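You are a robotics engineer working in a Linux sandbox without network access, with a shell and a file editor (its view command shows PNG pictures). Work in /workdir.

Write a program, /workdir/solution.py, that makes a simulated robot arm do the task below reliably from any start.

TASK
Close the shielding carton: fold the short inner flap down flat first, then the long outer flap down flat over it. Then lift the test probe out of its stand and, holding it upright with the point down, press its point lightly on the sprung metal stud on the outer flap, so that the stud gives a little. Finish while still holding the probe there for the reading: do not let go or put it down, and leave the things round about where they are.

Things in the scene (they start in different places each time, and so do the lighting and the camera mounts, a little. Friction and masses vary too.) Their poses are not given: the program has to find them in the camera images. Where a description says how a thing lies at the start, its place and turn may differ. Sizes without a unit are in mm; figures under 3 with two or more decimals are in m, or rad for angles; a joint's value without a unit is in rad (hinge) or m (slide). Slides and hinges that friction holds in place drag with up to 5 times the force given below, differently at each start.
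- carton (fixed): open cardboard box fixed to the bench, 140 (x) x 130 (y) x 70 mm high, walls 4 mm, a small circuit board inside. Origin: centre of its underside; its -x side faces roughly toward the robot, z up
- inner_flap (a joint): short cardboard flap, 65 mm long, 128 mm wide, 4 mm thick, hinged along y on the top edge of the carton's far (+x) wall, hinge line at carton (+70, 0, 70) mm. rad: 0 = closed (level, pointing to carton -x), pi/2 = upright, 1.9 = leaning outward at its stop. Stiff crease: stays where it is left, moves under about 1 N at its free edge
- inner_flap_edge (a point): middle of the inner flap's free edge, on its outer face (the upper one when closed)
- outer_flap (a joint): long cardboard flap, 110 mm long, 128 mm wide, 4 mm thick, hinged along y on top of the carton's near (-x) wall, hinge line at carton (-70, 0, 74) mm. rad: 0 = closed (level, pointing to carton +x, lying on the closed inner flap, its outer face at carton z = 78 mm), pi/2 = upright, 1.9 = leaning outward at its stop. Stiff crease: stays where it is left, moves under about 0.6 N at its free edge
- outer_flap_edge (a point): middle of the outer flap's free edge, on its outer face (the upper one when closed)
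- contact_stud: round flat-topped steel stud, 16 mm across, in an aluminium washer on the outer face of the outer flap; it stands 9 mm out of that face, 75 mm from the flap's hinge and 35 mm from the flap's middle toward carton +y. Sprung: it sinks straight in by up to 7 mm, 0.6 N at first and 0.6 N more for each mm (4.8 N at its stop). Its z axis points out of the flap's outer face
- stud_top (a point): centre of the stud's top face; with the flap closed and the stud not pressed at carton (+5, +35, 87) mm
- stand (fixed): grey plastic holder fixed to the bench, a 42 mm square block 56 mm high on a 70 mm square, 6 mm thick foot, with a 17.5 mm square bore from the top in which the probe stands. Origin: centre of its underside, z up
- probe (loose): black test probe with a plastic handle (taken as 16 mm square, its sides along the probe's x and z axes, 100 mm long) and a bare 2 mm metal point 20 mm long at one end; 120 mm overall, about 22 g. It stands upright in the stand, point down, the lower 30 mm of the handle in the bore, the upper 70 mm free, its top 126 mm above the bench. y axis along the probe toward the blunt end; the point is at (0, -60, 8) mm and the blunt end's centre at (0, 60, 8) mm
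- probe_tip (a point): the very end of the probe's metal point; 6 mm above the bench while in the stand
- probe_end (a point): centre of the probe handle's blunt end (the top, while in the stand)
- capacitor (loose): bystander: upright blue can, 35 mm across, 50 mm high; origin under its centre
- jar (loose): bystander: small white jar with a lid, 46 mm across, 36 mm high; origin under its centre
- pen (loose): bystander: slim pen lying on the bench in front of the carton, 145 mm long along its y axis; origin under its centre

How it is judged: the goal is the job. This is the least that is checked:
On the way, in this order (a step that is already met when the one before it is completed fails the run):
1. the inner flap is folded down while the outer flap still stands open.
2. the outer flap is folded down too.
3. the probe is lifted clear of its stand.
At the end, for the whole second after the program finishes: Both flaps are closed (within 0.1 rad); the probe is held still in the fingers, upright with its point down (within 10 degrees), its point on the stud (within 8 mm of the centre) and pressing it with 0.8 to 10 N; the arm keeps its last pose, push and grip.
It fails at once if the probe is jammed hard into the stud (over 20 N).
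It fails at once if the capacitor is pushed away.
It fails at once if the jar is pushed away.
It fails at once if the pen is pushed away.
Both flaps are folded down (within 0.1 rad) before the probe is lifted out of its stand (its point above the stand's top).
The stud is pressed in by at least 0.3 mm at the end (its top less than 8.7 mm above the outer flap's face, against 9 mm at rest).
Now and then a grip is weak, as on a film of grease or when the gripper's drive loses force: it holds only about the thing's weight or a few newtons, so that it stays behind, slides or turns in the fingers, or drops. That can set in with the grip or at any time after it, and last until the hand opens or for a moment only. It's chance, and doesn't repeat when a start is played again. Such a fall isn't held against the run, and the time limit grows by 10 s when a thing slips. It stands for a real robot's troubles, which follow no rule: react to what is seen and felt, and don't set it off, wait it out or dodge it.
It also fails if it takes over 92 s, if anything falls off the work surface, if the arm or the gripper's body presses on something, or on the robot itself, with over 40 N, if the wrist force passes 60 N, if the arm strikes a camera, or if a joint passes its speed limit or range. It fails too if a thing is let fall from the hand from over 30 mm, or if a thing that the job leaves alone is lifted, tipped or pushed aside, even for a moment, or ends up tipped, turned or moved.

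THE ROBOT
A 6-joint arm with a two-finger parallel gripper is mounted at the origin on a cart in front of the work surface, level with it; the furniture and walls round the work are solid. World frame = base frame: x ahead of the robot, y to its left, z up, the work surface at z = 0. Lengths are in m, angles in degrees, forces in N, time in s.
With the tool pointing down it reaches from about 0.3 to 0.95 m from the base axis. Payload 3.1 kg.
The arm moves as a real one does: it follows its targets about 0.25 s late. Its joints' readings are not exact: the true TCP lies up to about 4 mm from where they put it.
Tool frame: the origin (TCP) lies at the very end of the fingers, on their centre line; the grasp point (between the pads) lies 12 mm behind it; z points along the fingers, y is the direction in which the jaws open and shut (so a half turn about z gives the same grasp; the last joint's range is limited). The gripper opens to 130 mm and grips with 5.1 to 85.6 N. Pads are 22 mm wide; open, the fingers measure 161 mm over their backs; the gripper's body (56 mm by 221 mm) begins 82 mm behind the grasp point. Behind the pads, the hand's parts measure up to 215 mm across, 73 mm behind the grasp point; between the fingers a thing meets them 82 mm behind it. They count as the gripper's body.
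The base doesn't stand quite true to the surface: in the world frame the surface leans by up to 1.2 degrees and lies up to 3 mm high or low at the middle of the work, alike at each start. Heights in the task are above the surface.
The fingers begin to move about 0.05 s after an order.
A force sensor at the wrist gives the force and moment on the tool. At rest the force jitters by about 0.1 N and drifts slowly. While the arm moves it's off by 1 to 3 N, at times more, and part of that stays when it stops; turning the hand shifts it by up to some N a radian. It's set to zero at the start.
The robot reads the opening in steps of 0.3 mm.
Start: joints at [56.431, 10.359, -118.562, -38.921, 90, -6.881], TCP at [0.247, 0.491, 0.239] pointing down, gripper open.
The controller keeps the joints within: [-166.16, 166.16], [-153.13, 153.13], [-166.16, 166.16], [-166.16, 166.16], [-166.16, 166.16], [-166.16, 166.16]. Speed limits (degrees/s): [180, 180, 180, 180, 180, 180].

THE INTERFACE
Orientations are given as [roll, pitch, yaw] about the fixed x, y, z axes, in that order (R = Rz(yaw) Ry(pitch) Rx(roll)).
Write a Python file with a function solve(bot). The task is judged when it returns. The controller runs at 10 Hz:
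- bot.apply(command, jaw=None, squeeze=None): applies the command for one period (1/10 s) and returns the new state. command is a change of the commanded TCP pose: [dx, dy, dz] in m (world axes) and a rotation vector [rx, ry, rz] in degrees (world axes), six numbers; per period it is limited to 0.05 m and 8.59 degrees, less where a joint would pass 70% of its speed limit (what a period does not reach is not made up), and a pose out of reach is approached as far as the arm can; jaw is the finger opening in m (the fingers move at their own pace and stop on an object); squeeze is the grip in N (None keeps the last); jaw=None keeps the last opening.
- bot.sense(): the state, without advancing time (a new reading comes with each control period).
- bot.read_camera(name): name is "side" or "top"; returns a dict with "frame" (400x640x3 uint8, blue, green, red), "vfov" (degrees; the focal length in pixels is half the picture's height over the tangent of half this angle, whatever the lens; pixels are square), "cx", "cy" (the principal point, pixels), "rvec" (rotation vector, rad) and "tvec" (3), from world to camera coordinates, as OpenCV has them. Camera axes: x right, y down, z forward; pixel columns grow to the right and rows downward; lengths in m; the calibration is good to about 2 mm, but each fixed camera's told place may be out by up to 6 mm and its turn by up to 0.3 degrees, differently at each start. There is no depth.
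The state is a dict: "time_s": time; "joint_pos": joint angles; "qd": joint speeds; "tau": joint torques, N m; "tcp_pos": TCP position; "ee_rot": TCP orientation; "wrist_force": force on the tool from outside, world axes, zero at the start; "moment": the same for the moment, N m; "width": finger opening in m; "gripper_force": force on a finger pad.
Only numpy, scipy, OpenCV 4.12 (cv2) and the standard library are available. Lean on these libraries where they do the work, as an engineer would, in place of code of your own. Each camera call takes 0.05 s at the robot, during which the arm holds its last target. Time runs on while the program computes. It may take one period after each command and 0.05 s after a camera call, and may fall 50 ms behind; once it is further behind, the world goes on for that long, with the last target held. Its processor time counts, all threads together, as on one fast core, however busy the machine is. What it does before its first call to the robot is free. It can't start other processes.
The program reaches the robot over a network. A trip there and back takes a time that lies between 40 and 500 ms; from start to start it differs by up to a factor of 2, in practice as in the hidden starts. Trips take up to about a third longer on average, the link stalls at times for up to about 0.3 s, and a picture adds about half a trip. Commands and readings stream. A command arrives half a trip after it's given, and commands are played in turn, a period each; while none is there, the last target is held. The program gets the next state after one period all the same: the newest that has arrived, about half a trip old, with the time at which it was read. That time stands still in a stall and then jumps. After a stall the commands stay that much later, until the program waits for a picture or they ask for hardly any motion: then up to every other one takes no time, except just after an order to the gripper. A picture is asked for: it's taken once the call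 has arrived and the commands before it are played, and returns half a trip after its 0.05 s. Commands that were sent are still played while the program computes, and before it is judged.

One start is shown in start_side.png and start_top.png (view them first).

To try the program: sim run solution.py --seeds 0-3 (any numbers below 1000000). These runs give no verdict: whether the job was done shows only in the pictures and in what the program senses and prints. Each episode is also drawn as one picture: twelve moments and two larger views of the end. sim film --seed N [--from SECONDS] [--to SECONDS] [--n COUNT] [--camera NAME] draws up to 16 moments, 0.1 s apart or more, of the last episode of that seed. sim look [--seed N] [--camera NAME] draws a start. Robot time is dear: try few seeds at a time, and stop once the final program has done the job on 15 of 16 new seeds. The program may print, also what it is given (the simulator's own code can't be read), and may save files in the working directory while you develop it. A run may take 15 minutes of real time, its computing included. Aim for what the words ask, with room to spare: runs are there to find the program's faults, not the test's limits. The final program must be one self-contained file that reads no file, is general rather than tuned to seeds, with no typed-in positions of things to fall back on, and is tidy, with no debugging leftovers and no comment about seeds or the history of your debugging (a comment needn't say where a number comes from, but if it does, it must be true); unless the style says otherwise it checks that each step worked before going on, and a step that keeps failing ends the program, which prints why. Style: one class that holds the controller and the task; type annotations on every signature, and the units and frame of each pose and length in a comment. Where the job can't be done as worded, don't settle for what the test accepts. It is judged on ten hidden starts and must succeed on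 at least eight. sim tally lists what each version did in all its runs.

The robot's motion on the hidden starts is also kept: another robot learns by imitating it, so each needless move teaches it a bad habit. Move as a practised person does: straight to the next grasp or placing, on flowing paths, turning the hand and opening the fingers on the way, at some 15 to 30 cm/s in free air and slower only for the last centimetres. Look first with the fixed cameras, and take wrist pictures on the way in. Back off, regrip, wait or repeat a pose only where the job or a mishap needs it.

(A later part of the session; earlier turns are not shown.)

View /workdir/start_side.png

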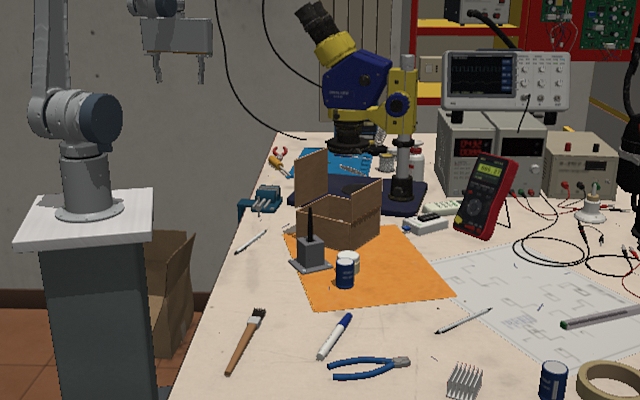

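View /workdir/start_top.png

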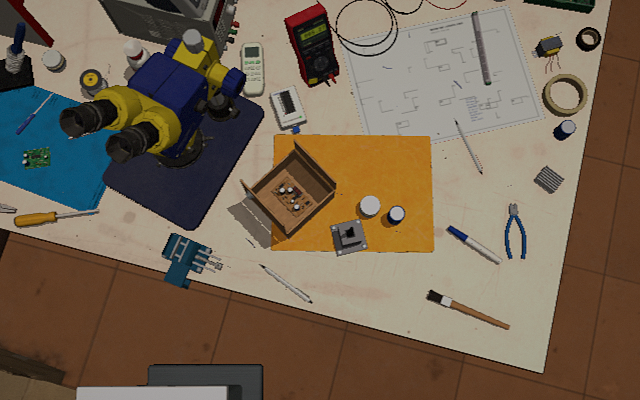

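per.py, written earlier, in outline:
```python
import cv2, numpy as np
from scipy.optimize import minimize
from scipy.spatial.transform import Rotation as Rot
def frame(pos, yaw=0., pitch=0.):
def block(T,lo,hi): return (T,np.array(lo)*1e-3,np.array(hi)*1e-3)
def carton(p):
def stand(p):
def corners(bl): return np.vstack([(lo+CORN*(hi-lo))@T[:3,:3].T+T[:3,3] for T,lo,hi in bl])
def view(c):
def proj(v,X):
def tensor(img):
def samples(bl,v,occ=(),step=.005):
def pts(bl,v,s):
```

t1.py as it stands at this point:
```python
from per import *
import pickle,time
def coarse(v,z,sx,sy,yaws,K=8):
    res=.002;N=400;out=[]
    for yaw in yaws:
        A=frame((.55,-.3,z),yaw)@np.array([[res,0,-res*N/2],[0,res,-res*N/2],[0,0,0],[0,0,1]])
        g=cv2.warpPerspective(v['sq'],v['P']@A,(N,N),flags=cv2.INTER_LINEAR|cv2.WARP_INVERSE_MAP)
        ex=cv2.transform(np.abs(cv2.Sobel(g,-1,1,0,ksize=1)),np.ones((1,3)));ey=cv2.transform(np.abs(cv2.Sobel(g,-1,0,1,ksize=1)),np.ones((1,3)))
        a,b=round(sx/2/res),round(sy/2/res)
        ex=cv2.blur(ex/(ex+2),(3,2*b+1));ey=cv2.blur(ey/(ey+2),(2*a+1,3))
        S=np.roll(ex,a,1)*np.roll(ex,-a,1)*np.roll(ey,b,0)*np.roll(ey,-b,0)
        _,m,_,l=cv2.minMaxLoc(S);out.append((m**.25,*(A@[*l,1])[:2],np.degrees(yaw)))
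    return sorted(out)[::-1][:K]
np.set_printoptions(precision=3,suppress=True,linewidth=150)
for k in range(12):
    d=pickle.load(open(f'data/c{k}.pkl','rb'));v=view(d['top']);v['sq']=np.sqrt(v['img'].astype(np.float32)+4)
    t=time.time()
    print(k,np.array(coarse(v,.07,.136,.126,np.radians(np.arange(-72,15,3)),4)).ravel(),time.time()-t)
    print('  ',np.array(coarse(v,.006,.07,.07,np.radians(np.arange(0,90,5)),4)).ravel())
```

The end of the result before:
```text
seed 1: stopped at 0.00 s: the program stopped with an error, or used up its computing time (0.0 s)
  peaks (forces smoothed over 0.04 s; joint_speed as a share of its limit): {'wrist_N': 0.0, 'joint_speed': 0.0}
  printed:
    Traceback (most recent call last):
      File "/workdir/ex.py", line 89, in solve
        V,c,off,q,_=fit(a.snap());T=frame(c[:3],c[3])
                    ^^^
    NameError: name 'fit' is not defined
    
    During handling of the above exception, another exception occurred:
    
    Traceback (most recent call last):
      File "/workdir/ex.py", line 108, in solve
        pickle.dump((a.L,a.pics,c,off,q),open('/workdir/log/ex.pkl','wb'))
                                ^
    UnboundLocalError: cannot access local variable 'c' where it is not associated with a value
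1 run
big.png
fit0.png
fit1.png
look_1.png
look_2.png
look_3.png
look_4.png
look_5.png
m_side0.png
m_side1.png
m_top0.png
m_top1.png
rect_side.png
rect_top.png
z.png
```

```bash
cd /workdir; python3 - <<'E'
s=open('/workdir/per.py').read()+open('/workdir/t1.py').read().split('np.set_print')[0].replace('from per import *','')
t=open('/workdir/t2.py').read();s+=t[t.index('def score'):t.rindex('np.set_print')]+open('/workdir/ex_body.py').read()
open('/workdir/ex.py','w').write(s)
E
sim run ex.py --seeds 1; ls -t pics | head -3
```

```text
seed 1: ran (43.4 s, 0.32 s of it while the program computed)
  peaks (forces smoothed over 0.04 s; joint_speed as a share of its limit): {'wrist_N': 55.2, 'joint_speed': 0.34}
  printed:
    [ 0.54104575 -0.26097693  0.         -0.66450843  1.7929257   1.66097732] [4.66829232 1.50675597] 0.95 [ 0.44735053 -0.3918218   0.63626641  4.48357323  3.35535041] 0.89 [0.74 0.67 0.63 0.39 0.39 0.39 0.38 0.36]
    -0.3420201433256686
seed 1 drawn, picture: /workdir/pics/film_14_1.png
1 run
film_14_1.png
z.png
fit1.png
```

View /workdir/pics/film_14_1.png

```bash
cd /workdir; cat > t4.py <<'E'
from per import *
import pickle
np.set_printoptions(precision=1,suppress=True,linewidth=200)
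L,pics,c,off,q=pickle.load(open('log/ex.pkl','rb'))
T=np.linalg.inv(frame(c[:3],c[3]))
for i,(tag,p,s) in enumerate(L):
    if tag in('transit','over','tostand','carry') and i%4: continue
    print(tag[:5],'%.2f'%s['time_s'],(T@[*p[:3],1])[:3]*1e3,(T@[*s['tcp_pos'],1])[:3]*1e3,T[:3,:3]@s['wrist_force'],'%.1f %.1f'%(s['width']*1e3,s['gripper_force']))
for n,(x0,x1,y0,y1) in (('side',(240,440,70,290)),('top',(190,410,90,310))):
    I=[cv2.resize(d[n]['frame'][y0:y1,x0:x1],None,fx=2.6,fy=2.6,interpolation=cv2.INTER_CUBIC) for d in [pics[i] for i in (1,2,3,4,6,7,8,9)]]
    cv2.imwrite(f'pics/e_{n}.png',np.vstack([np.hstack(I[:4]),np.hstack(I[4:])]))
E
python3 t4.py
```

View /workdir/pics/e_side.png

View /workdir/pics/e_top.png

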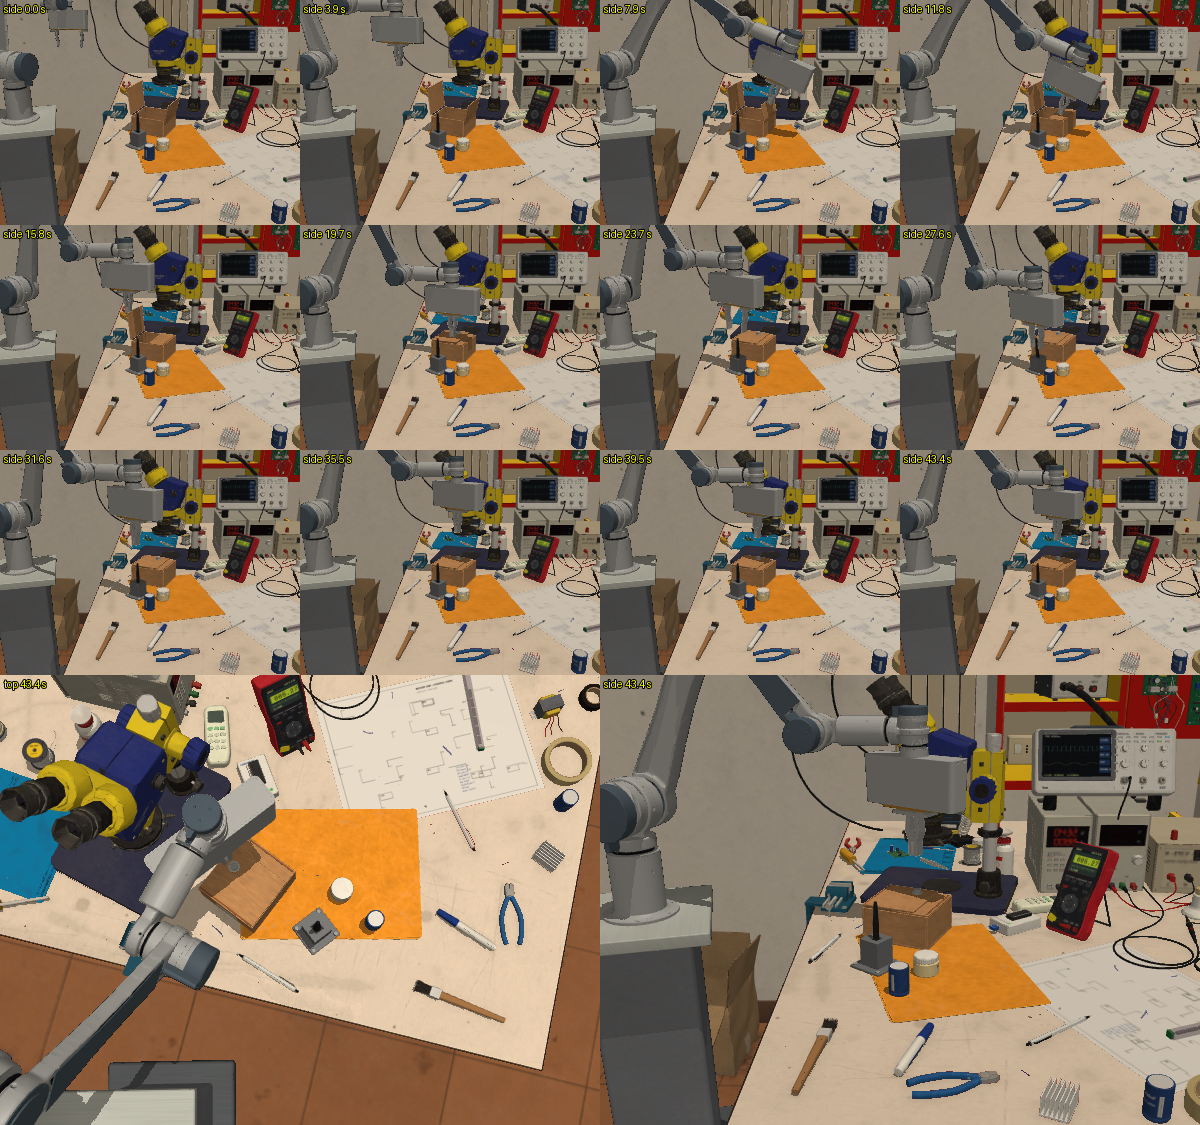

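```text
trans 1.07 [-692.8  405.7  236.2] [-696.   408.3  236.1] [-0.   0.2  0. ] 130.5 0.0
trans 1.46 [-648.7  369.1  236.8] [-694.1  407.6  237.9] [-0.2  0.9 -0.2] 75.9 0.0
trans 1.88 [-564.7  298.1  237.9] [-652.   375.7  239.4] [-0.6  1.   0.7] 0.6 0.0
trans 2.26 [-481.1  225.1  238.9] [-578.3  316.   241.5] [0.1 1.2 0.1] 0.6 0.0
trans 2.67 [-399.3  150.2  239.6] [-492.9  242.7  242.8] [-0.1  0.1  0.9] 0.6 0.0
trans 3.08 [-320.6   72.3  240. ] [-410.4  167.7  243.2] [-0.1 -0.5 -0.4] 0.6 0.0
trans 3.47 [-240.1   -3.   239.6] [-334.1   92.5  243.4] [-0.  0.  1.] 0.6 0.0
trans 3.88 [-140.3  -46.6  237.1] [-255.9   14.9  241.5] [-1.  -0.7 -0.8] 0.6 0.0
trans 4.25 [-33.6 -26.9 230.4] [-166.2  -35.4  241.8] [-0.1 -1.9 -0.4] 0.6 0.0
trans 4.67 [ 71.8 -15.  212.3] [-53.1 -32.7 236.2] [ 0.8 -1.7 -0.9] 0.6 0.0
trans 5.05 [123.7 -15.  142.1] [ 46.8 -16.6 221.5] [ 0.  -1.6 -0.7] 0.6 0.0
trans 5.47 [125. -15. 120.] [115.2 -14.6 158.8] [ 0.8 -0.9 -2.3] 0.6 0.0
trans 5.86 [125. -15. 120.] [124.8 -12.9 126. ] [ 0.9 -1.  -2.1] 0.6 0.0
inner 6.79 [122.8 -15.  120.1] [125.7 -12.6 122.5] [ 0.7 -0.8 -1.8] 0.6 0.0
inner 6.88 [116.4 -15.  120.2] [125.7 -12.6 122.5] [ 0.3 -0.8 -1.8] 0.6 0.0
inner 7.00 [108.9 -15.  120.3] [125.7 -12.6 122.4] [ 0.4 -1.  -1.8] 0.6 0.0
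inner 7.09 [101.4 -15.  120.5] [126.  -12.5 122.5] [ 0.5 -1.  -1.8] 0.6 0.0
inner 7.15 [ 93.9 -15.  120.6] [125.7 -12.6 122.2] [ 1.2 -0.8 -1.3] 0.6 0.0
inner 7.29 [ 86.4 -15.  120.6] [119.6 -12.9 121.3] [ 1.3 -1.5 -2. ] 0.6 0.0
inner 7.40 [ 78.9 -15.  120.5] [113.2 -12.7 122. ] [ 1.1 -1.1 -1.8] 0.6 0.0
inner 7.49 [ 71.5 -15.  119.4] [107.  -12.6 122.5] [ 0.9 -1.  -1.6] 0.6 0.0
inner 7.59 [ 64.4 -15.  117. ] [100.9 -12.5 123.4] [ 4.9 -1.2 -2. ] 0.6 2.0
inner 7.68 [ 57.8 -15.  113.5] [ 94.8 -12.6 124.4] [ 5.8 -1.7  1.9] 0.6 2.1
inner 7.78 [ 51.8 -15.  108.9] [ 87.8 -12.5 124.5] [ 5.  -1.3  3. ] 0.6 2.1
inner 7.87 [ 46.8 -15.  103.4] [ 80.5 -12.5 123.4] [ 4.  -1.4  3.1] 0.6 2.1
inner 7.97 [ 42.8 -15.   97. ] [ 72.8 -12.4 121.5] [ 3.9 -1.   3.8] 0.6 2.1
inner 8.10 [ 39.9 -15.   91.3] [ 63.4 -12.3 117.8] [ 2.2 -1.6  4.5] 0.6 2.2
inner 8.19 [ 39.  -15.   89.3] [ 57.5 -12.3 114.2] [ 1.4 -0.9  3.9] 0.6 2.2
press 8.28 [ 39.  -15.   89.3] [ 52.2 -12.2 109.8] [ 0.6 -1.3  4.8] 0.6 2.2
press 8.39 [ 39.  -15.   89.3] [ 46.7 -12.1 103.8] [ 0.3 -1.2  4.5] 0.6 2.2
press 8.49 [ 39.  -15.   89.3] [ 43.  -12.   99.4] [-0.4 -0.7  3.7] 0.6 2.2
press 8.60 [ 39.  -15.   89.3] [ 40.8 -12.   96.6] [-0.4 -0.8  3.1] 0.6 2.1
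press 8.70 [ 39.  -15.   89.3] [ 40.  -12.   95.4] [-0.5 -1.1  3.8] 0.6 2.1
press 8.78 [ 39.  -15.   88.6] [ 39.4 -12.   94.5] [-0.6 -1.1  3.2] 0.6 2.1
press 8.90 [ 39.  -15.   87.9] [ 39.1 -12.   93.9] [-0.7 -1.   3.9] 0.6 2.1
press 9.00 [ 39.  -15.   87.2] [ 38.9 -12.   93.8] [-0.7 -1.1  3.9] 0.6 2.1
press 9.09 [ 39.  -15.   86.5] [ 38.9 -12.   93.6] [-1.2 -1.2  3.9] 0.6 2.1
press 9.20 [ 39.  -15.   85.8] [ 38.8 -11.9  93.1] [-1.3 -1.   4.1] 0.6 2.1
press 9.28 [ 39.  -15.   85.1] [ 38.7 -11.9  92.7] [-1.4 -1.1  4. ] 0.6 2.2
press 9.35 [ 39.  -15.   84.4] [ 38.7 -11.9  92.2] [-1.5 -1.3  4.1] 0.6 2.2
press 9.46 [ 39.  -15.   83.7] [ 38.7 -11.9  91.5] [-1.4 -1.1  3.5] 0.6 2.2
press 9.59 [ 39. -15.  83.] [ 38.6 -11.9  90.5] [-1.5 -1.1  4.2] 0.6 2.2
press 9.69 [ 39.  -15.   82.3] [ 38.6 -11.9  89.8] [-1.4 -0.8  3.8] 0.6 2.2
press 9.80 [ 39.  -15.   81.6] [ 38.6 -11.9  89. ] [-1.8 -1.4  4.6] 0.6 2.2
press 9.90 [ 39.  -15.   80.9] [ 38.5 -11.8  88.3] [-1.8 -1.4  4.4] 0.6 2.3
press 9.98 [ 39.  -15.   80.2] [ 38.5 -11.8  87.7] [-2.1 -1.   3.8] 0.6 2.3
press 10.07 [ 39.  -15.   79.5] [ 38.5 -11.8  87.1] [-2.1 -1.   4.2] 0.6 2.3
press 10.18 [ 39.  -15.   78.8] [ 38.5 -11.8  86.4] [-2.2 -1.1  5.1] 0.6 2.7
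press 10.29 [ 39.  -15.   78.1] [ 38.8 -11.8  85.9] [-1.9 -1.2  6.1] 0.6 3.2
press 10.39 [ 39.  -15.   77.4] [ 38.6 -11.7  85.3] [-3.9 -1.5  7.3] 0.6 3.6
press 10.47 [ 39.  -15.   76.7] [ 38.5 -11.7  84.7] [-4.4 -1.4  7.6] 0.6 3.7
press 10.59 [ 39. -15.  76.] [ 38.4 -11.7  83.9] [-4.8 -1.4  7.6] 0.6 3.8
press 10.68 [ 39.  -15.   75.3] [ 38.3 -11.7  83.2] [-4.8 -1.5  7.7] 0.6 3.9
press 10.78 [ 39.  -15.   74.6] [ 38.2 -11.7  82.4] [-4.9 -1.4  7.5] 0.6 3.9
press 10.88 [ 39.  -15.   73.9] [ 38.  -11.7  81.6] [-4.6 -1.3  7. ] 0.6 3.9
press 10.98 [ 39.  -15.   73.2] [ 37.9 -11.6  80.8] [-5.5 -1.4  7.4] 0.6 4.0
press 11.10 [ 39.  -15.   72.5] [ 37.7 -11.6  79.9] [-5.8 -1.4  7.4] 0.6 4.0
press 11.17 [ 39.  -15.   71.8] [ 37.6 -11.6  79.3] [-5.8 -1.5  7.1] 0.6 4.0
press 11.29 [ 39.  -15.   71.1] [ 37.4 -11.6  78.4] [-6.1 -1.4  7. ] 0.6 4.0
press 11.40 [ 39.  -15.   70.4] [ 37.3 -11.6  77.5] [-6.5 -1.4  6.8] 0.6 4.0
press 11.49 [ 39.  -15.   69.7] [ 37.2 -11.6  76.7] [-6.5 -1.5  6.4] 0.6 4.0
press 11.58 [ 39. -15.  69.] [ 37.1 -11.5  76. ] [-6.6 -1.4  6.4] 0.6 4.0
press 11.69 [ 39.  -15.   68.3] [ 37.1 -11.5  75.6] [-9.4 -2.  11.1] 0.6 6.5
press 11.78 [ 39.  -15.   67.6] [ 37.1 -11.5  75.4] [-11.3  -1.9  14.6] 0.6 8.2
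press 11.89 [ 39.  -15.   66.9] [ 37.2 -11.5  75.3] [-13.9  -2.3  19.6] 0.6 10.7
press 12.00 [ 39.  -15.   66.9] [ 37.3 -11.5  75.1] [-16.3  -2.9  23.9] 0.6 13.0
press 12.09 [ 39.  -15.   66.9] [ 37.3 -11.5  75. ] [-18.8  -3.   28.1] 0.6 14.9
press 12.15 [ 39.  -15.   66.9] [ 37.3 -11.5  74.9] [-20.5  -3.2  30.4] 0.6 16.2
press 12.29 [ 39.  -15.   66.9] [ 37.4 -11.5  74.7] [-23.1  -3.3  35.5] 0.6 18.5
press 12.39 [ 39.  -15.   66.9] [ 37.4 -11.5  74.7] [-23.8  -3.5  36.6] 0.6 19.2
press 12.49 [ 39.  -15.   66.9] [ 37.4 -11.5  74.7] [-24.4  -3.5  37.6] 0.6 19.6
over 13.28 [ 39.  -15.   69.2] [ 37.4 -11.5  74.6] [-24.9  -3.9  37.9] 0.6 19.8
over 13.71 [ 35.6 -15.  123.7] [ 37.3 -11.5  74.8] [-17.6  -2.8  26.2] 0.6 14.1
over 14.12 [ -4.4 -15.  204.5] [ 36.3 -12.3 116.3] [ 1.2 -0.6 -1.8] 0.6 0.0
over 14.48 [-95.6 -15.  206.1] [  9.7 -12.2 187.7] [-0.  -0.7 -0.8] 0.6 0.0
over 14.92 [-125.   -15.   162.4] [-76.6 -11.9 209.5] [-0.9 -0.8  0.5] 0.6 0.0
outer 15.10 [-122.7  -15.   160.4] [-106.1  -11.1  192.4] [-0.5 -1.7 -0.1] 0.6 0.0
outer 15.20 [-116.   -15.   161.5] [-114.9  -10.8  183.2] [-0.7 -1.5 -0.7] 0.6 0.0
outer 15.31 [-105.2  -15.   163.1] [-120.3  -10.9  174.4] [-1.1 -0.9 -0.8] 0.6 0.0
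outer 15.42 [-93.8 -15.  164.5] [-122.3  -11.3  168.9] [-0.5 -1.   0. ] 0.6 0.0
outer 15.52 [-82.3 -15.  165.3] [-121.3  -11.6  166.2] [ 0.1 -0.7  0.8] 0.6 0.0
outer 15.61 [-70.9 -15.  164.6] [-119.1  -11.6  164.1] [-1.5 -1.2 -1.1] 0.6 0.0
outer 15.71 [-59.6 -15.  162.4] [-110.5  -11.3  165.3] [-1.1 -1.2 -0.2] 0.6 0.0
outer 15.82 [-48.7 -15.  158.7] [-100.   -11.5  166.2] [-0.6 -1.  -0.6] 0.6 0.0
outer 15.93 [-38.4 -15.  153.6] [-88.4 -11.7 166.8] [-0.6 -0.7  0.1] 0.6 0.0
outer 15.99 [-28.9 -15.  147.2] [-81.2 -11.8 166.8] [-3.2 -1.1  2.9] 0.6 1.4
outer 16.11 [-20.2 -15.  139.7] [-68.1 -11.9 165.6] [-3.4 -1.7  3.3] 0.6 1.6
outer 16.18 [-12.7 -15.  131. ] [-60.5 -12.  164.1] [-3.8 -0.6  4.1] 0.6 1.6
outer 16.32 [ -6.3 -15.  121.5] [-45.7 -12.2 158.6] [-2.3  0.   4.6] 0.6 1.6
outer 16.42 [ -1.5 -15.  111. ] [-36.  -12.3 153. ] [-2.  -0.5  4.4] 0.6 1.7
outer 16.52 [  2.1 -15.  100.8] [-26.4 -12.3 146.8] [-1.6 -1.   4.7] 0.6 1.7
outer 16.62 [  4.2 -15.   94.2] [-18.  -12.4 139.1] [-0.3 -0.2  5. ] 0.6 1.7
outer 16.73 [  4.9 -15.   92. ] [-10.3 -12.4 129.6] [-0.3 -0.3  4.8] 0.6 1.7
press 16.80 [  4.9 -15.   92. ] [ -5.9 -12.4 122.4] [ 0.5 -0.6  4.8] 0.6 1.7
press 16.92 [  4.9 -15.   92. ] [ -0.7 -12.4 111.3] [ 1.9 -0.3  4.6] 0.6 1.7
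press 17.02 [  4.9 -15.   92. ] [  2.2 -12.4 103.8] [ 1.9 -0.2  4. ] 0.6 1.7
press 17.12 [  4.9 -15.   92. ] [  3.9 -12.4  99.1] [ 1.9 -0.1  3.7] 0.6 1.7
press 17.21 [  4.9 -15.   92. ] [  4.6 -12.3  96.8] [1.1 0.  3.7] 0.6 1.6
press 17.32 [  4.9 -15.   91.3] [  5.1 -12.3  95.4] [ 1.1 -0.3  3.5] 0.6 1.6
press 17.43 [  4.9 -15.   90.6] [  5.2 -12.3  94.9] [ 1.1 -0.2  3.5] 0.6 1.6
press 17.51 [  4.9 -15.   89.9] [  5.3 -12.3  94.7] [ 1.  -0.   3.4] 0.6 1.6
press 17.62 [  4.9 -15.   89.2] [  5.4 -12.3  94.4] [ 0.7 -0.1  3.8] 0.6 1.6
press 17.70 [  4.9 -15.   88.5] [  5.4 -12.3  94.1] [0.7 0.2 3.5] 0.6 1.6
press 17.82 [  4.9 -15.   87.8] [  5.6 -12.3  93.6] [ 0.2 -0.1  3.3] 0.6 1.6
press 17.93 [  4.9 -15.   87.1] [  5.8 -12.3  93. ] [-0.2 -0.   3.5] 0.6 1.6
press 18.02 [  4.9 -15.   86.4] [  6.  -12.3  92.4] [-0.8 -0.1  3.3] 0.6 1.6
press 18.12 [  4.9 -15.   85.7] [  6.1 -12.3  91.8] [-1.1 -0.1  3.2] 0.6 1.6
press 18.20 [  4.9 -15.   85. ] [  6.2 -12.3  91.3] [-0.4  0.1  3.5] 0.6 1.6
press 18.32 [  4.9 -15.   84.3] [  6.3 -12.3  90.6] [0.7 0.1 3.7] 0.6 1.6
press 18.42 [  4.9 -15.   83.6] [  6.4 -12.3  90.1] [1.5 0.1 3.9] 0.6 1.6
press 18.52 [  4.9 -15.   82.9] [  6.3 -12.3  89.4] [2.1 0.1 4.1] 0.6 1.7
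press 18.62 [  4.9 -15.   82.2] [  6.  -12.4  88.4] [2.2 0.3 3.8] 0.6 1.7
press 18.73 [  4.9 -15.   81.5] [  5.8 -12.5  87.5] [ 2.4 -0.4  3.7] 0.6 1.7
press 18.82 [  4.9 -15.   80.8] [  5.7 -12.5  86.7] [ 2.5 -0.4  4.1] 0.6 1.7
press 18.92 [  4.9 -15.   80.1] [  5.6 -12.5  86. ] [ 2.6 -0.8  3.9] 0.6 1.7
press 18.98 [  4.9 -15.   79.4] [  5.6 -12.5  85.5] [ 2.5 -0.7  3.6] 0.6 1.7
press 19.07 [  4.9 -15.   78.7] [  5.6 -12.6  84.8] [ 2.7 -0.8  3.7] 0.6 1.7
press 19.22 [  4.9 -15.   78. ] [  5.5 -12.6  83.8] [ 2.7 -0.8  3.7] 0.6 1.7
press 19.32 [  4.9 -15.   77.3] [  5.6 -12.6  83.1] [ 3.  -0.5  3.7] 0.6 1.7
press 19.42 [  4.9 -15.   76.6] [  5.5 -12.6  82.4] [ 2.9 -0.6  3.5] 0.6 1.7
press 19.52 [  4.9 -15.   75.9] [  5.5 -12.6  81.7] [ 2.4 -0.8  3.9] 0.6 1.7
press 19.60 [  4.9 -15.   75.2] [  5.5 -12.6  81.1] [ 2.8 -0.7  3.9] 0.6 1.7
press 19.72 [  4.9 -15.   74.5] [  5.5 -12.6  80.3] [ 2.2 -0.8  3.7] 0.6 1.7
press 19.82 [  4.9 -15.   73.8] [  5.5 -12.6  79.5] [ 2.8 -0.7  3.6] 0.6 1.7
press 19.90 [  4.9 -15.   73.1] [  5.5 -12.6  79. ] [ 2.5 -0.7  3.3] 0.6 1.7
press 20.00 [  4.9 -15.   72.4] [  5.5 -12.6  78.3] [ 2.2 -0.5  3.8] 0.6 1.9
press 20.11 [  4.9 -15.   71.7] [  5.5 -12.6  77.6] [ 2.1 -0.6  4.3] 0.6 2.1
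press 20.23 [  4.9 -15.   71. ] [  5.6 -12.5  77. ] [-0.5 -0.7  8.6] 0.6 4.1
press 20.31 [  4.9 -15.   70.3] [  5.6 -12.5  76.9] [-4.6 -1.5 14. ] 0.6 7.0
press 20.39 [  4.9 -15.   69.6] [  5.7 -12.5  76.8] [-8.1 -1.9 19.5] 0.6 9.6
press 20.52 [  4.9 -15.   69.6] [  5.8 -12.5  76.7] [-14.1  -2.7  26.9] 0.6 13.4
press 20.62 [  4.9 -15.   69.6] [  5.8 -12.5  76.6] [-18.4  -3.4  33.1] 0.6 16.5
press 20.69 [  4.9 -15.   69.6] [  5.9 -12.5  76.5] [-21.6  -3.6  37.7] 0.6 18.8
press 20.82 [  4.9 -15.   69.6] [  6.  -12.5  76.4] [-26.2  -3.8  44. ] 0.6 21.8
press 20.90 [  4.9 -15.   69.6] [  6.  -12.5  76.4] [-27.1  -4.2  45.4] 0.6 22.6
press 21.02 [  4.9 -15.   69.6] [  6.  -12.5  76.4] [-28.2  -4.2  46.6] 0.6 23.1
tosta 22.06 [  3.9 -16.   90.5] [  6.1 -12.5  76.4] [-22.1  -3.7  39.8] 0.8 19.2
tosta 22.46 [  2.1 -46.8 154. ] [  1.5 -13.9  83.3] [-0.3 -1.2 -0.9] 59.8 0.0
tosta 22.86 [   4.9 -117.3  163.7] [  0.9 -34.4 139.5] [-0.3  0.2  1. ] 60.1 0.0
tosta 23.27 [   6.9 -160.6  142.3] [   4.9 -100.2  163.9] [-1.1 -1.5  0.3] 60.1 0.0
tosta 23.66 [   6.9 -160.8  140. ] [   7.9 -152.9  151.3] [-1.1 -2.9 -0.1] 60.1 0.0
desc 24.79 [   6.9 -160.8  138. ] [   7.5 -158.1  142.4] [-1.3 -2.   0.1] 60.1 0.0
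desc 24.88 [   6.9 -160.8  132.1] [   7.5 -158.2  142.4] [-1.2 -2.1  0.1] 60.1 0.0
desc 24.98 [   6.9 -160.8  123.3] [   7.5 -158.2  142.4] [-1.4 -2.1 -0.1] 60.1 0.0
desc 25.08 [   6.9 -160.8  114.4] [   7.6 -158.2  142. ] [-1.1 -1.6  0.5] 60.1 0.0
desc 25.19 [   6.9 -160.8  105.6] [   7.7 -158.2  139.6] [-0.8 -2.   0.6] 60.1 0.0
desc 25.29 [   6.9 -160.8   96.7] [   7.7 -158.2  134.8] [-1.1 -1.9  0.6] 60.1 0.0
desc 25.39 [   6.9 -160.8   87.9] [   7.6 -158.2  128.2] [-1.7 -2.4  0.4] 60.1 0.0
desc 25.49 [   6.9 -160.8   82. ] [   7.6 -158.2  120.5] [-1.  -2.2 -0.2] 60.1 0.0
desc 25.59 [   6.9 -160.8   80. ] [   7.6 -158.2  112.2] [-1.5 -2.1  0.1] 60.1 0.0
desc 25.68 [   6.9 -160.8   80. ] [   7.6 -158.2  104.3] [-0.9 -2.1 -0.1] 60.1 0.0
desc 25.79 [   6.9 -160.8   80. ] [   7.5 -158.2   95.6] [-1.3 -2.3 -0.7] 60.1 0.0
desc 25.88 [   6.9 -160.8   80. ] [   7.4 -158.2   89.9] [-1.2 -1.9 -0.5] 60.1 0.0
desc 25.98 [   6.9 -160.8   80. ] [   7.4 -158.2   86.1] [-1.3 -2.  -0.3] 60.1 0.0
desc 26.08 [   6.9 -160.8   80. ] [   7.5 -158.2   84.2] [-0.9 -2.   0.1] 60.1 0.0
desc 26.18 [   6.9 -160.8   80. ] [   7.6 -158.2   83.4] [-1.2 -2.1 -0.1] 60.1 0.0
grip 27.01 [   6.9 -160.8   80. ] [   7.5 -158.2   82.4] [-1.3 -2.1  0.1] 60.1 0.0
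grip 27.10 [   6.9 -160.8   80. ] [   7.5 -158.2   82.4] [-1.1 -2.2 -0.1] 60.1 0.0
grip 27.20 [   6.9 -160.8   80. ] [   7.5 -158.2   82.4] [-1.1 -2.1  0.1] 55.1 0.0
grip 27.31 [   6.9 -160.8   80. ] [   8.7 -158.9   83. ] [ 25.3  -6.7 -18.3] 28.0 11.8
grip 27.39 [   6.9 -160.8   80. ] [  10.6 -160.5   83.9] [ 24.   -6.2 -12.7] 23.0 11.9
grip 27.50 [   6.9 -160.8   80. ] [  10.7 -160.4   84. ] [ 22.4  -5.6 -12.2] 22.7 11.7
grip 27.59 [   6.9 -160.8   80. ] [  10.7 -160.4   84. ] [ 23.   -5.7 -12.3] 22.7 11.8
grip 27.70 [   6.9 -160.8   80. ] [  10.7 -160.4   84. ] [ 22.9  -5.7 -12.3] 22.7 11.8
grip 27.80 [   6.9 -160.8   80. ] [  10.7 -160.4   84. ] [ 22.8  -5.6 -12.6] 22.7 11.8
grip 27.90 [   6.9 -160.8   80. ] [  10.7 -160.4   84. ] [ 22.9  -5.8 -12.3] 22.7 11.8
grip 27.96 [   6.9 -160.8   80. ] [  10.7 -160.4   84. ] [ 22.8  -5.6 -12. ] 22.7 11.8
grip 28.11 [   6.9 -160.8   80. ] [  10.7 -160.4   84. ] [ 22.8  -5.8 -12.1] 22.7 11.8
grip 28.19 [   6.9 -160.8   80. ] [  10.7 -160.4   84. ] [ 22.8  -5.5 -12.1] 22.7 11.8
grip 28.30 [   6.9 -160.8   80. ] [  10.7 -160.4   84. ] [ 22.8  -5.5 -12.1] 22.7 11.8
grip 28.41 [   6.9 -160.8   80. ] [  10.7 -160.4   84. ] [ 22.9  -5.5 -12.2] 22.7 11.8
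grip 28.50 [   6.9 -160.8   80. ] [  10.7 -160.4   84. ] [ 22.8  -5.6 -12.2] 22.7 11.8
grip 28.60 [   6.9 -160.8   80. ] [  10.7 -160.4   84. ] [ 22.9  -5.7 -12. ] 22.7 11.8
grip 28.68 [   6.9 -160.8   80. ] [  10.7 -160.4   84. ] [ 22.6  -5.4 -12.3] 22.7 11.8
grip 28.81 [   6.9 -160.8   80. ] [  10.7 -160.4   84. ] [ 23.1  -5.9 -12.1] 22.7 11.8
grip 28.89 [   6.9 -160.8   80. ] [  10.7 -160.4   84. ] [ 22.8  -5.6 -12.1] 22.7 11.8
lift 29.77 [   6.9 -160.8   82.4] [  10.7 -160.4   84. ] [ 22.5  -5.8 -12.2] 22.7 11.8
lift 29.88 [   6.9 -160.8   89.2] [  10.7 -160.4   84. ] [ 22.6  -5.5 -12.2] 22.7 11.8
lift 29.97 [   6.9 -160.8   97. ] [  10.7 -160.4   84. ] [ 22.8  -5.6 -12. ] 22.7 11.8
lift 30.07 [   6.9 -160.8  104.8] [  10.8 -160.5   84. ] [ 23.1  -5.6 -12.8] 22.4 11.8
lift 30.18 [   6.9 -160.8  112.7] [   9.4 -160.3   84.6] [ 22.   -5.8 -18.6] 25.2 11.6
lift 30.27 [   6.9 -160.8  120.5] [   8.3 -161.    88. ] [ 22.7  -6.4 -20.4] 26.6 11.5
lift 30.33 [   6.9 -160.8  128.3] [   8.1 -161.6   91.3] [ 22.6  -7.6 -20.6] 26.0 11.5
lift 30.48 [   6.9 -160.8  136.1] [   7.9 -162.1  101.4] [ 22.4  -8.  -20.8] 24.4 11.4
lift 30.58 [   6.9 -160.8  143.9] [   7.9 -162.2  108.8] [ 22.5  -8.1 -20.1] 23.3 11.4
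lift 30.68 [   6.9 -160.8  151.7] [   7.9 -162.2  116.3] [ 22.1  -8.  -20.4] 22.2 11.4
lift 30.77 [   6.9 -160.8  159.5] [   8.1 -162.2  122.9] [ 15.5  -7.9 -12.7] 19.4 9.6
lift 30.87 [   6.9 -160.8  167.3] [   5.7 -159.5  129.9] [-1.7 -2.4 -0.5] 2.5 0.0
lift 30.98 [   6.9 -160.8  175.2] [   6.2 -159.5  138.7] [-1.  -3.8 -0.3] 0.6 0.0
lift 31.07 [   6.9 -160.8  183. ] [   6.9 -158.4  146.3] [-1.2 -1.9  0.2] 0.6 0.0
lift 31.18 [   6.9 -160.8  190.8] [   7.3 -158.2  155.8] [-1.2 -1.8  0. ] 0.6 0.0
lift 31.27 [   6.9 -160.8  197.6] [   7.5 -158.1  162.5] [-1.  -1.8  0.3] 0.6 0.0
lift 31.38 [   6.9 -160.8  200. ] [   7.6 -158.1  171.1] [-1.2 -2.1  0.5] 0.6 0.0
lift 31.48 [   6.9 -160.8  200. ] [   7.6 -158.1  179.6] [-1.6 -1.7  0.2] 0.6 0.0
lift 31.58 [   6.9 -160.8  200. ] [   7.7 -158.1  187.3] [-1.2 -2.1 -0.1] 0.6 0.0
lift 31.68 [   6.9 -160.8  200. ] [   7.8 -158.1  193.5] [-1.2 -2.  -0.1] 0.6 0.0
lift 31.78 [   6.9 -160.8  200. ] [   7.7 -158.1  198.2] [-1.2 -1.9  0.5] 0.6 0.0
lift 31.88 [   6.9 -160.8  200. ] [   7.5 -158.1  200.3] [-1.3 -2.4  0.2] 0.6 0.0
carry 33.02 [   6.6 -126.6  197.4] [   7.5 -157.6  202.4] [-1.4 -2.2  0.1] 0.6 0.0
carry 33.44 [  6. -70. 193.] [   8.1 -131.3  202.1] [-1.5 -2.2  0.1] 0.6 0.0
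carry 33.83 [  5.5 -13.3 188.7] [  6.7 -75.9 196.3] [-0.8 -2.  -0. ] 0.6 0.0
carry 34.23 [  5.   32.8 185.2] [  5.9 -20.9 191.4] [-1.1 -2.9  0.3] 0.6 0.0
carry 34.63 [  5.  35. 185.] [  5.8  27.2 188.1] [-1.4 -1.9  0.9] 0.6 0.0
stud 35.66 [  5.  35. 185.] [  5.7  37.6 187.5] [-1.5 -2.2  0.1] 0.6 0.0
stud 35.77 [  5.  35. 185.] [  5.7  37.6 187.5] [-1.  -2.   0.2] 0.6 0.0
stud 35.88 [  5.  35. 185.] [  5.7  37.7 187.5] [-1.1 -1.8  0.1] 0.6 0.0
stud 35.98 [  5.  35. 185.] [  5.7  37.7 187.5] [-1.2 -1.9 -0.1] 0.6 0.0
stud 36.08 [  5.  35. 185.] [  5.7  37.7 187.5] [-1.  -2.2  0.3] 0.6 0.0
stud 36.17 [  5.   35.  184.3] [  5.7  37.7 187.5] [-1.  -2.1  0.2] 0.6 0.0
stud 36.27 [  5.   35.  183.6] [  5.7  37.7 187.5] [-1.2 -2.2  0.1] 0.6 0.0
stud 36.38 [  5.   35.  182.9] [  5.7  37.7 187.5] [-1.3 -2.2  0.5] 0.6 0.0
stud 36.48 [  5.   35.  182.2] [  5.7  37.6 187.3] [-1.4 -2.1  0.1] 0.6 0.0
stud 36.57 [  5.   35.  181.5] [  5.6  37.6 187. ] [-1.1 -2.   0.2] 0.6 0.0
stud 36.67 [  5.   35.  180.8] [  5.6  37.6 186.4] [-1.1 -2.2  0.3] 0.6 0.0
stud 36.78 [  5.   35.  180.1] [  6.2  37.7 186.2] [-1.1 -2.1  0.1] 0.6 0.0
stud 36.86 [  5.   35.  179.4] [  6.6  37.8 186.1] [-0.8 -2.2  0.2] 0.6 0.0
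stud 36.98 [  5.   35.  178.7] [  6.3  37.8 185. ] [-1.1 -2.3  0.4] 0.6 0.0
stud 37.07 [  5.  35. 178.] [  6.   37.7 184.1] [-1.2 -2.   0.2] 0.6 0.0
stud 37.18 [  5.   35.  177.3] [  5.8  37.7 183.1] [-1.4 -2.   0.2] 0.6 0.0
stud 37.27 [  5.   35.  176.6] [  5.7  37.7 182.4] [-1.5 -2.2  0.2] 0.6 0.0
stud 37.38 [  5.   35.  175.9] [  5.7  37.6 181.6] [-1.2 -1.8  0.1] 0.6 0.0
stud 37.46 [  5.   35.  175.2] [  5.6  37.6 181. ] [-1.  -1.9  0.4] 0.6 0.0
stud 37.58 [  5.   35.  174.5] [  5.6  37.6 180.1] [-1.1 -2.   0.3] 0.6 0.0
stud 37.65 [  5.   35.  173.8] [  5.6  37.6 179.6] [-1.  -2.   0.1] 0.6 0.0
stud 37.75 [  5.   35.  173.1] [  5.6  37.6 178.9] [-1.1 -2.1 -0.1] 0.6 0.0
stud 37.88 [  5.   35.  172.4] [  5.6  37.6 178. ] [-0.9 -2.   0.3] 0.6 0.0
stud 37.95 [  5.   35.  171.7] [  5.6  37.6 177.5] [-1.4 -2.   0.3] 0.6 0.0
stud 38.07 [  5.  35. 171.] [  5.6  37.6 176.7] [-1.3 -2.  -0. ] 0.6 0.0
stud 38.17 [  5.   35.  170.3] [  5.6  37.6 175.9] [-1.4 -2.2  0.5] 0.6 0.0
stud 38.28 [  5.   35.  169.6] [  5.6  37.6 175.2] [-0.9 -2.   0.3] 0.6 0.0
stud 38.38 [  5.   35.  168.9] [  5.6  37.6 174.5] [-1.  -2.   0.5] 0.6 0.0
stud 38.48 [  5.   35.  168.2] [  5.6  37.6 173.8] [-0.8 -2.   0.1] 0.6 0.0
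stud 38.56 [  5.   35.  167.5] [  5.6  37.6 173.3] [-1.3 -1.7  0.1] 0.6 0.0
stud 38.64 [  5.   35.  166.8] [  5.6  37.6 172.7] [-1.2 -2.1  0. ] 0.6 0.0
stud 38.76 [  5.   35.  166.1] [  5.6  37.6 171.9] [-1.  -2.   0.8] 0.6 0.0
stud 38.88 [  5.   35.  165.4] [  5.6  37.6 171. ] [-0.8 -2.2  0.3] 0.6 0.0
stud 38.98 [  5.   35.  164.7] [  5.6  37.6 170.3] [-1.2 -2.1  0. ] 0.6 0.0
stud 39.08 [  5.  35. 164.] [  5.6  37.6 169.6] [-1.3 -2.1 -0.1] 0.6 0.0
stud 39.17 [  5.   35.  163.3] [  5.6  37.6 169. ] [-1.4 -2.1  0. ] 0.6 0.0
stud 39.27 [  5.   35.  162.6] [  5.6  37.6 168.2] [-1.2 -2.2  0.1] 0.6 0.0
stud 39.38 [  5.   35.  161.9] [  5.6  37.6 167.5] [-0.9 -1.8  0.2] 0.6 0.0
stud 39.43 [  5.   35.  161.2] [  5.6  37.6 167.1] [-1.1 -1.8  0.3] 0.6 0.0
stud 39.56 [  5.   35.  160.5] [  5.6  37.6 166.3] [-1.1 -2.4  0.4] 0.6 0.0
stud 39.68 [  5.   35.  159.8] [  5.6  37.6 165.4] [-1.2 -2.   0.3] 0.6 0.0
stud 39.77 [  5.   35.  159.1] [  5.6  37.6 164.7] [-1.3 -2.   0.4] 0.6 0.0
stud 39.85 [  5.   35.  158.4] [  5.6  37.6 164.2] [-1.3 -2.   0. ] 0.6 0.0
stud 39.98 [  5.   35.  157.7] [  5.6  37.6 163.3] [-1.2 -2.3  0.4] 0.6 0.0
stud 40.08 [  5.  35. 157.] [  5.6  37.6 162.6] [-1.3 -2.2  0.1] 0.6 0.0
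stud 40.17 [  5.   35.  156.3] [  5.6  37.6 162. ] [-1.5 -2.   0.3] 0.6 0.0
stud 40.27 [  5.   35.  155.6] [  5.6  37.6 161.6] [-1.1 -2.   0. ] 0.6 0.0
stud 40.37 [  5.   35.  154.9] [  5.6  37.6 160.9] [-1.2 -2.4  0.1] 0.6 0.0
stud 40.48 [  5.   35.  154.2] [  5.6  37.6 160.2] [-1.3 -2.2  0.3] 0.6 0.0
stud 40.57 [  5.   35.  153.5] [  5.6  37.6 159.6] [-1.4 -2.1  0.2] 0.6 0.0
stud 40.68 [  5.   35.  153.5] [  5.6  37.6 158.8] [-1.2 -2.1  0.2] 0.6 0.0
stud 40.73 [  5.   35.  153.5] [  5.6  37.6 158.4] [-1.  -2.3  0.1] 0.6 0.0
stud 40.88 [  5.   35.  153.5] [  5.6  37.6 157.4] [-1.3 -1.9  0.2] 0.6 0.0
stud 40.97 [  5.   35.  153.5] [  5.6  37.6 156.8] [-1.2 -2.   0.2] 0.6 0.0
stud 41.06 [  5.   35.  153.5] [  5.5  37.6 156.4] [-1.2 -1.8  0. ] 0.6 0.0
stud 41.17 [  5.   35.  153.5] [  5.6  37.6 156.1] [-1.  -2.   0.3] 0.6 0.0
```

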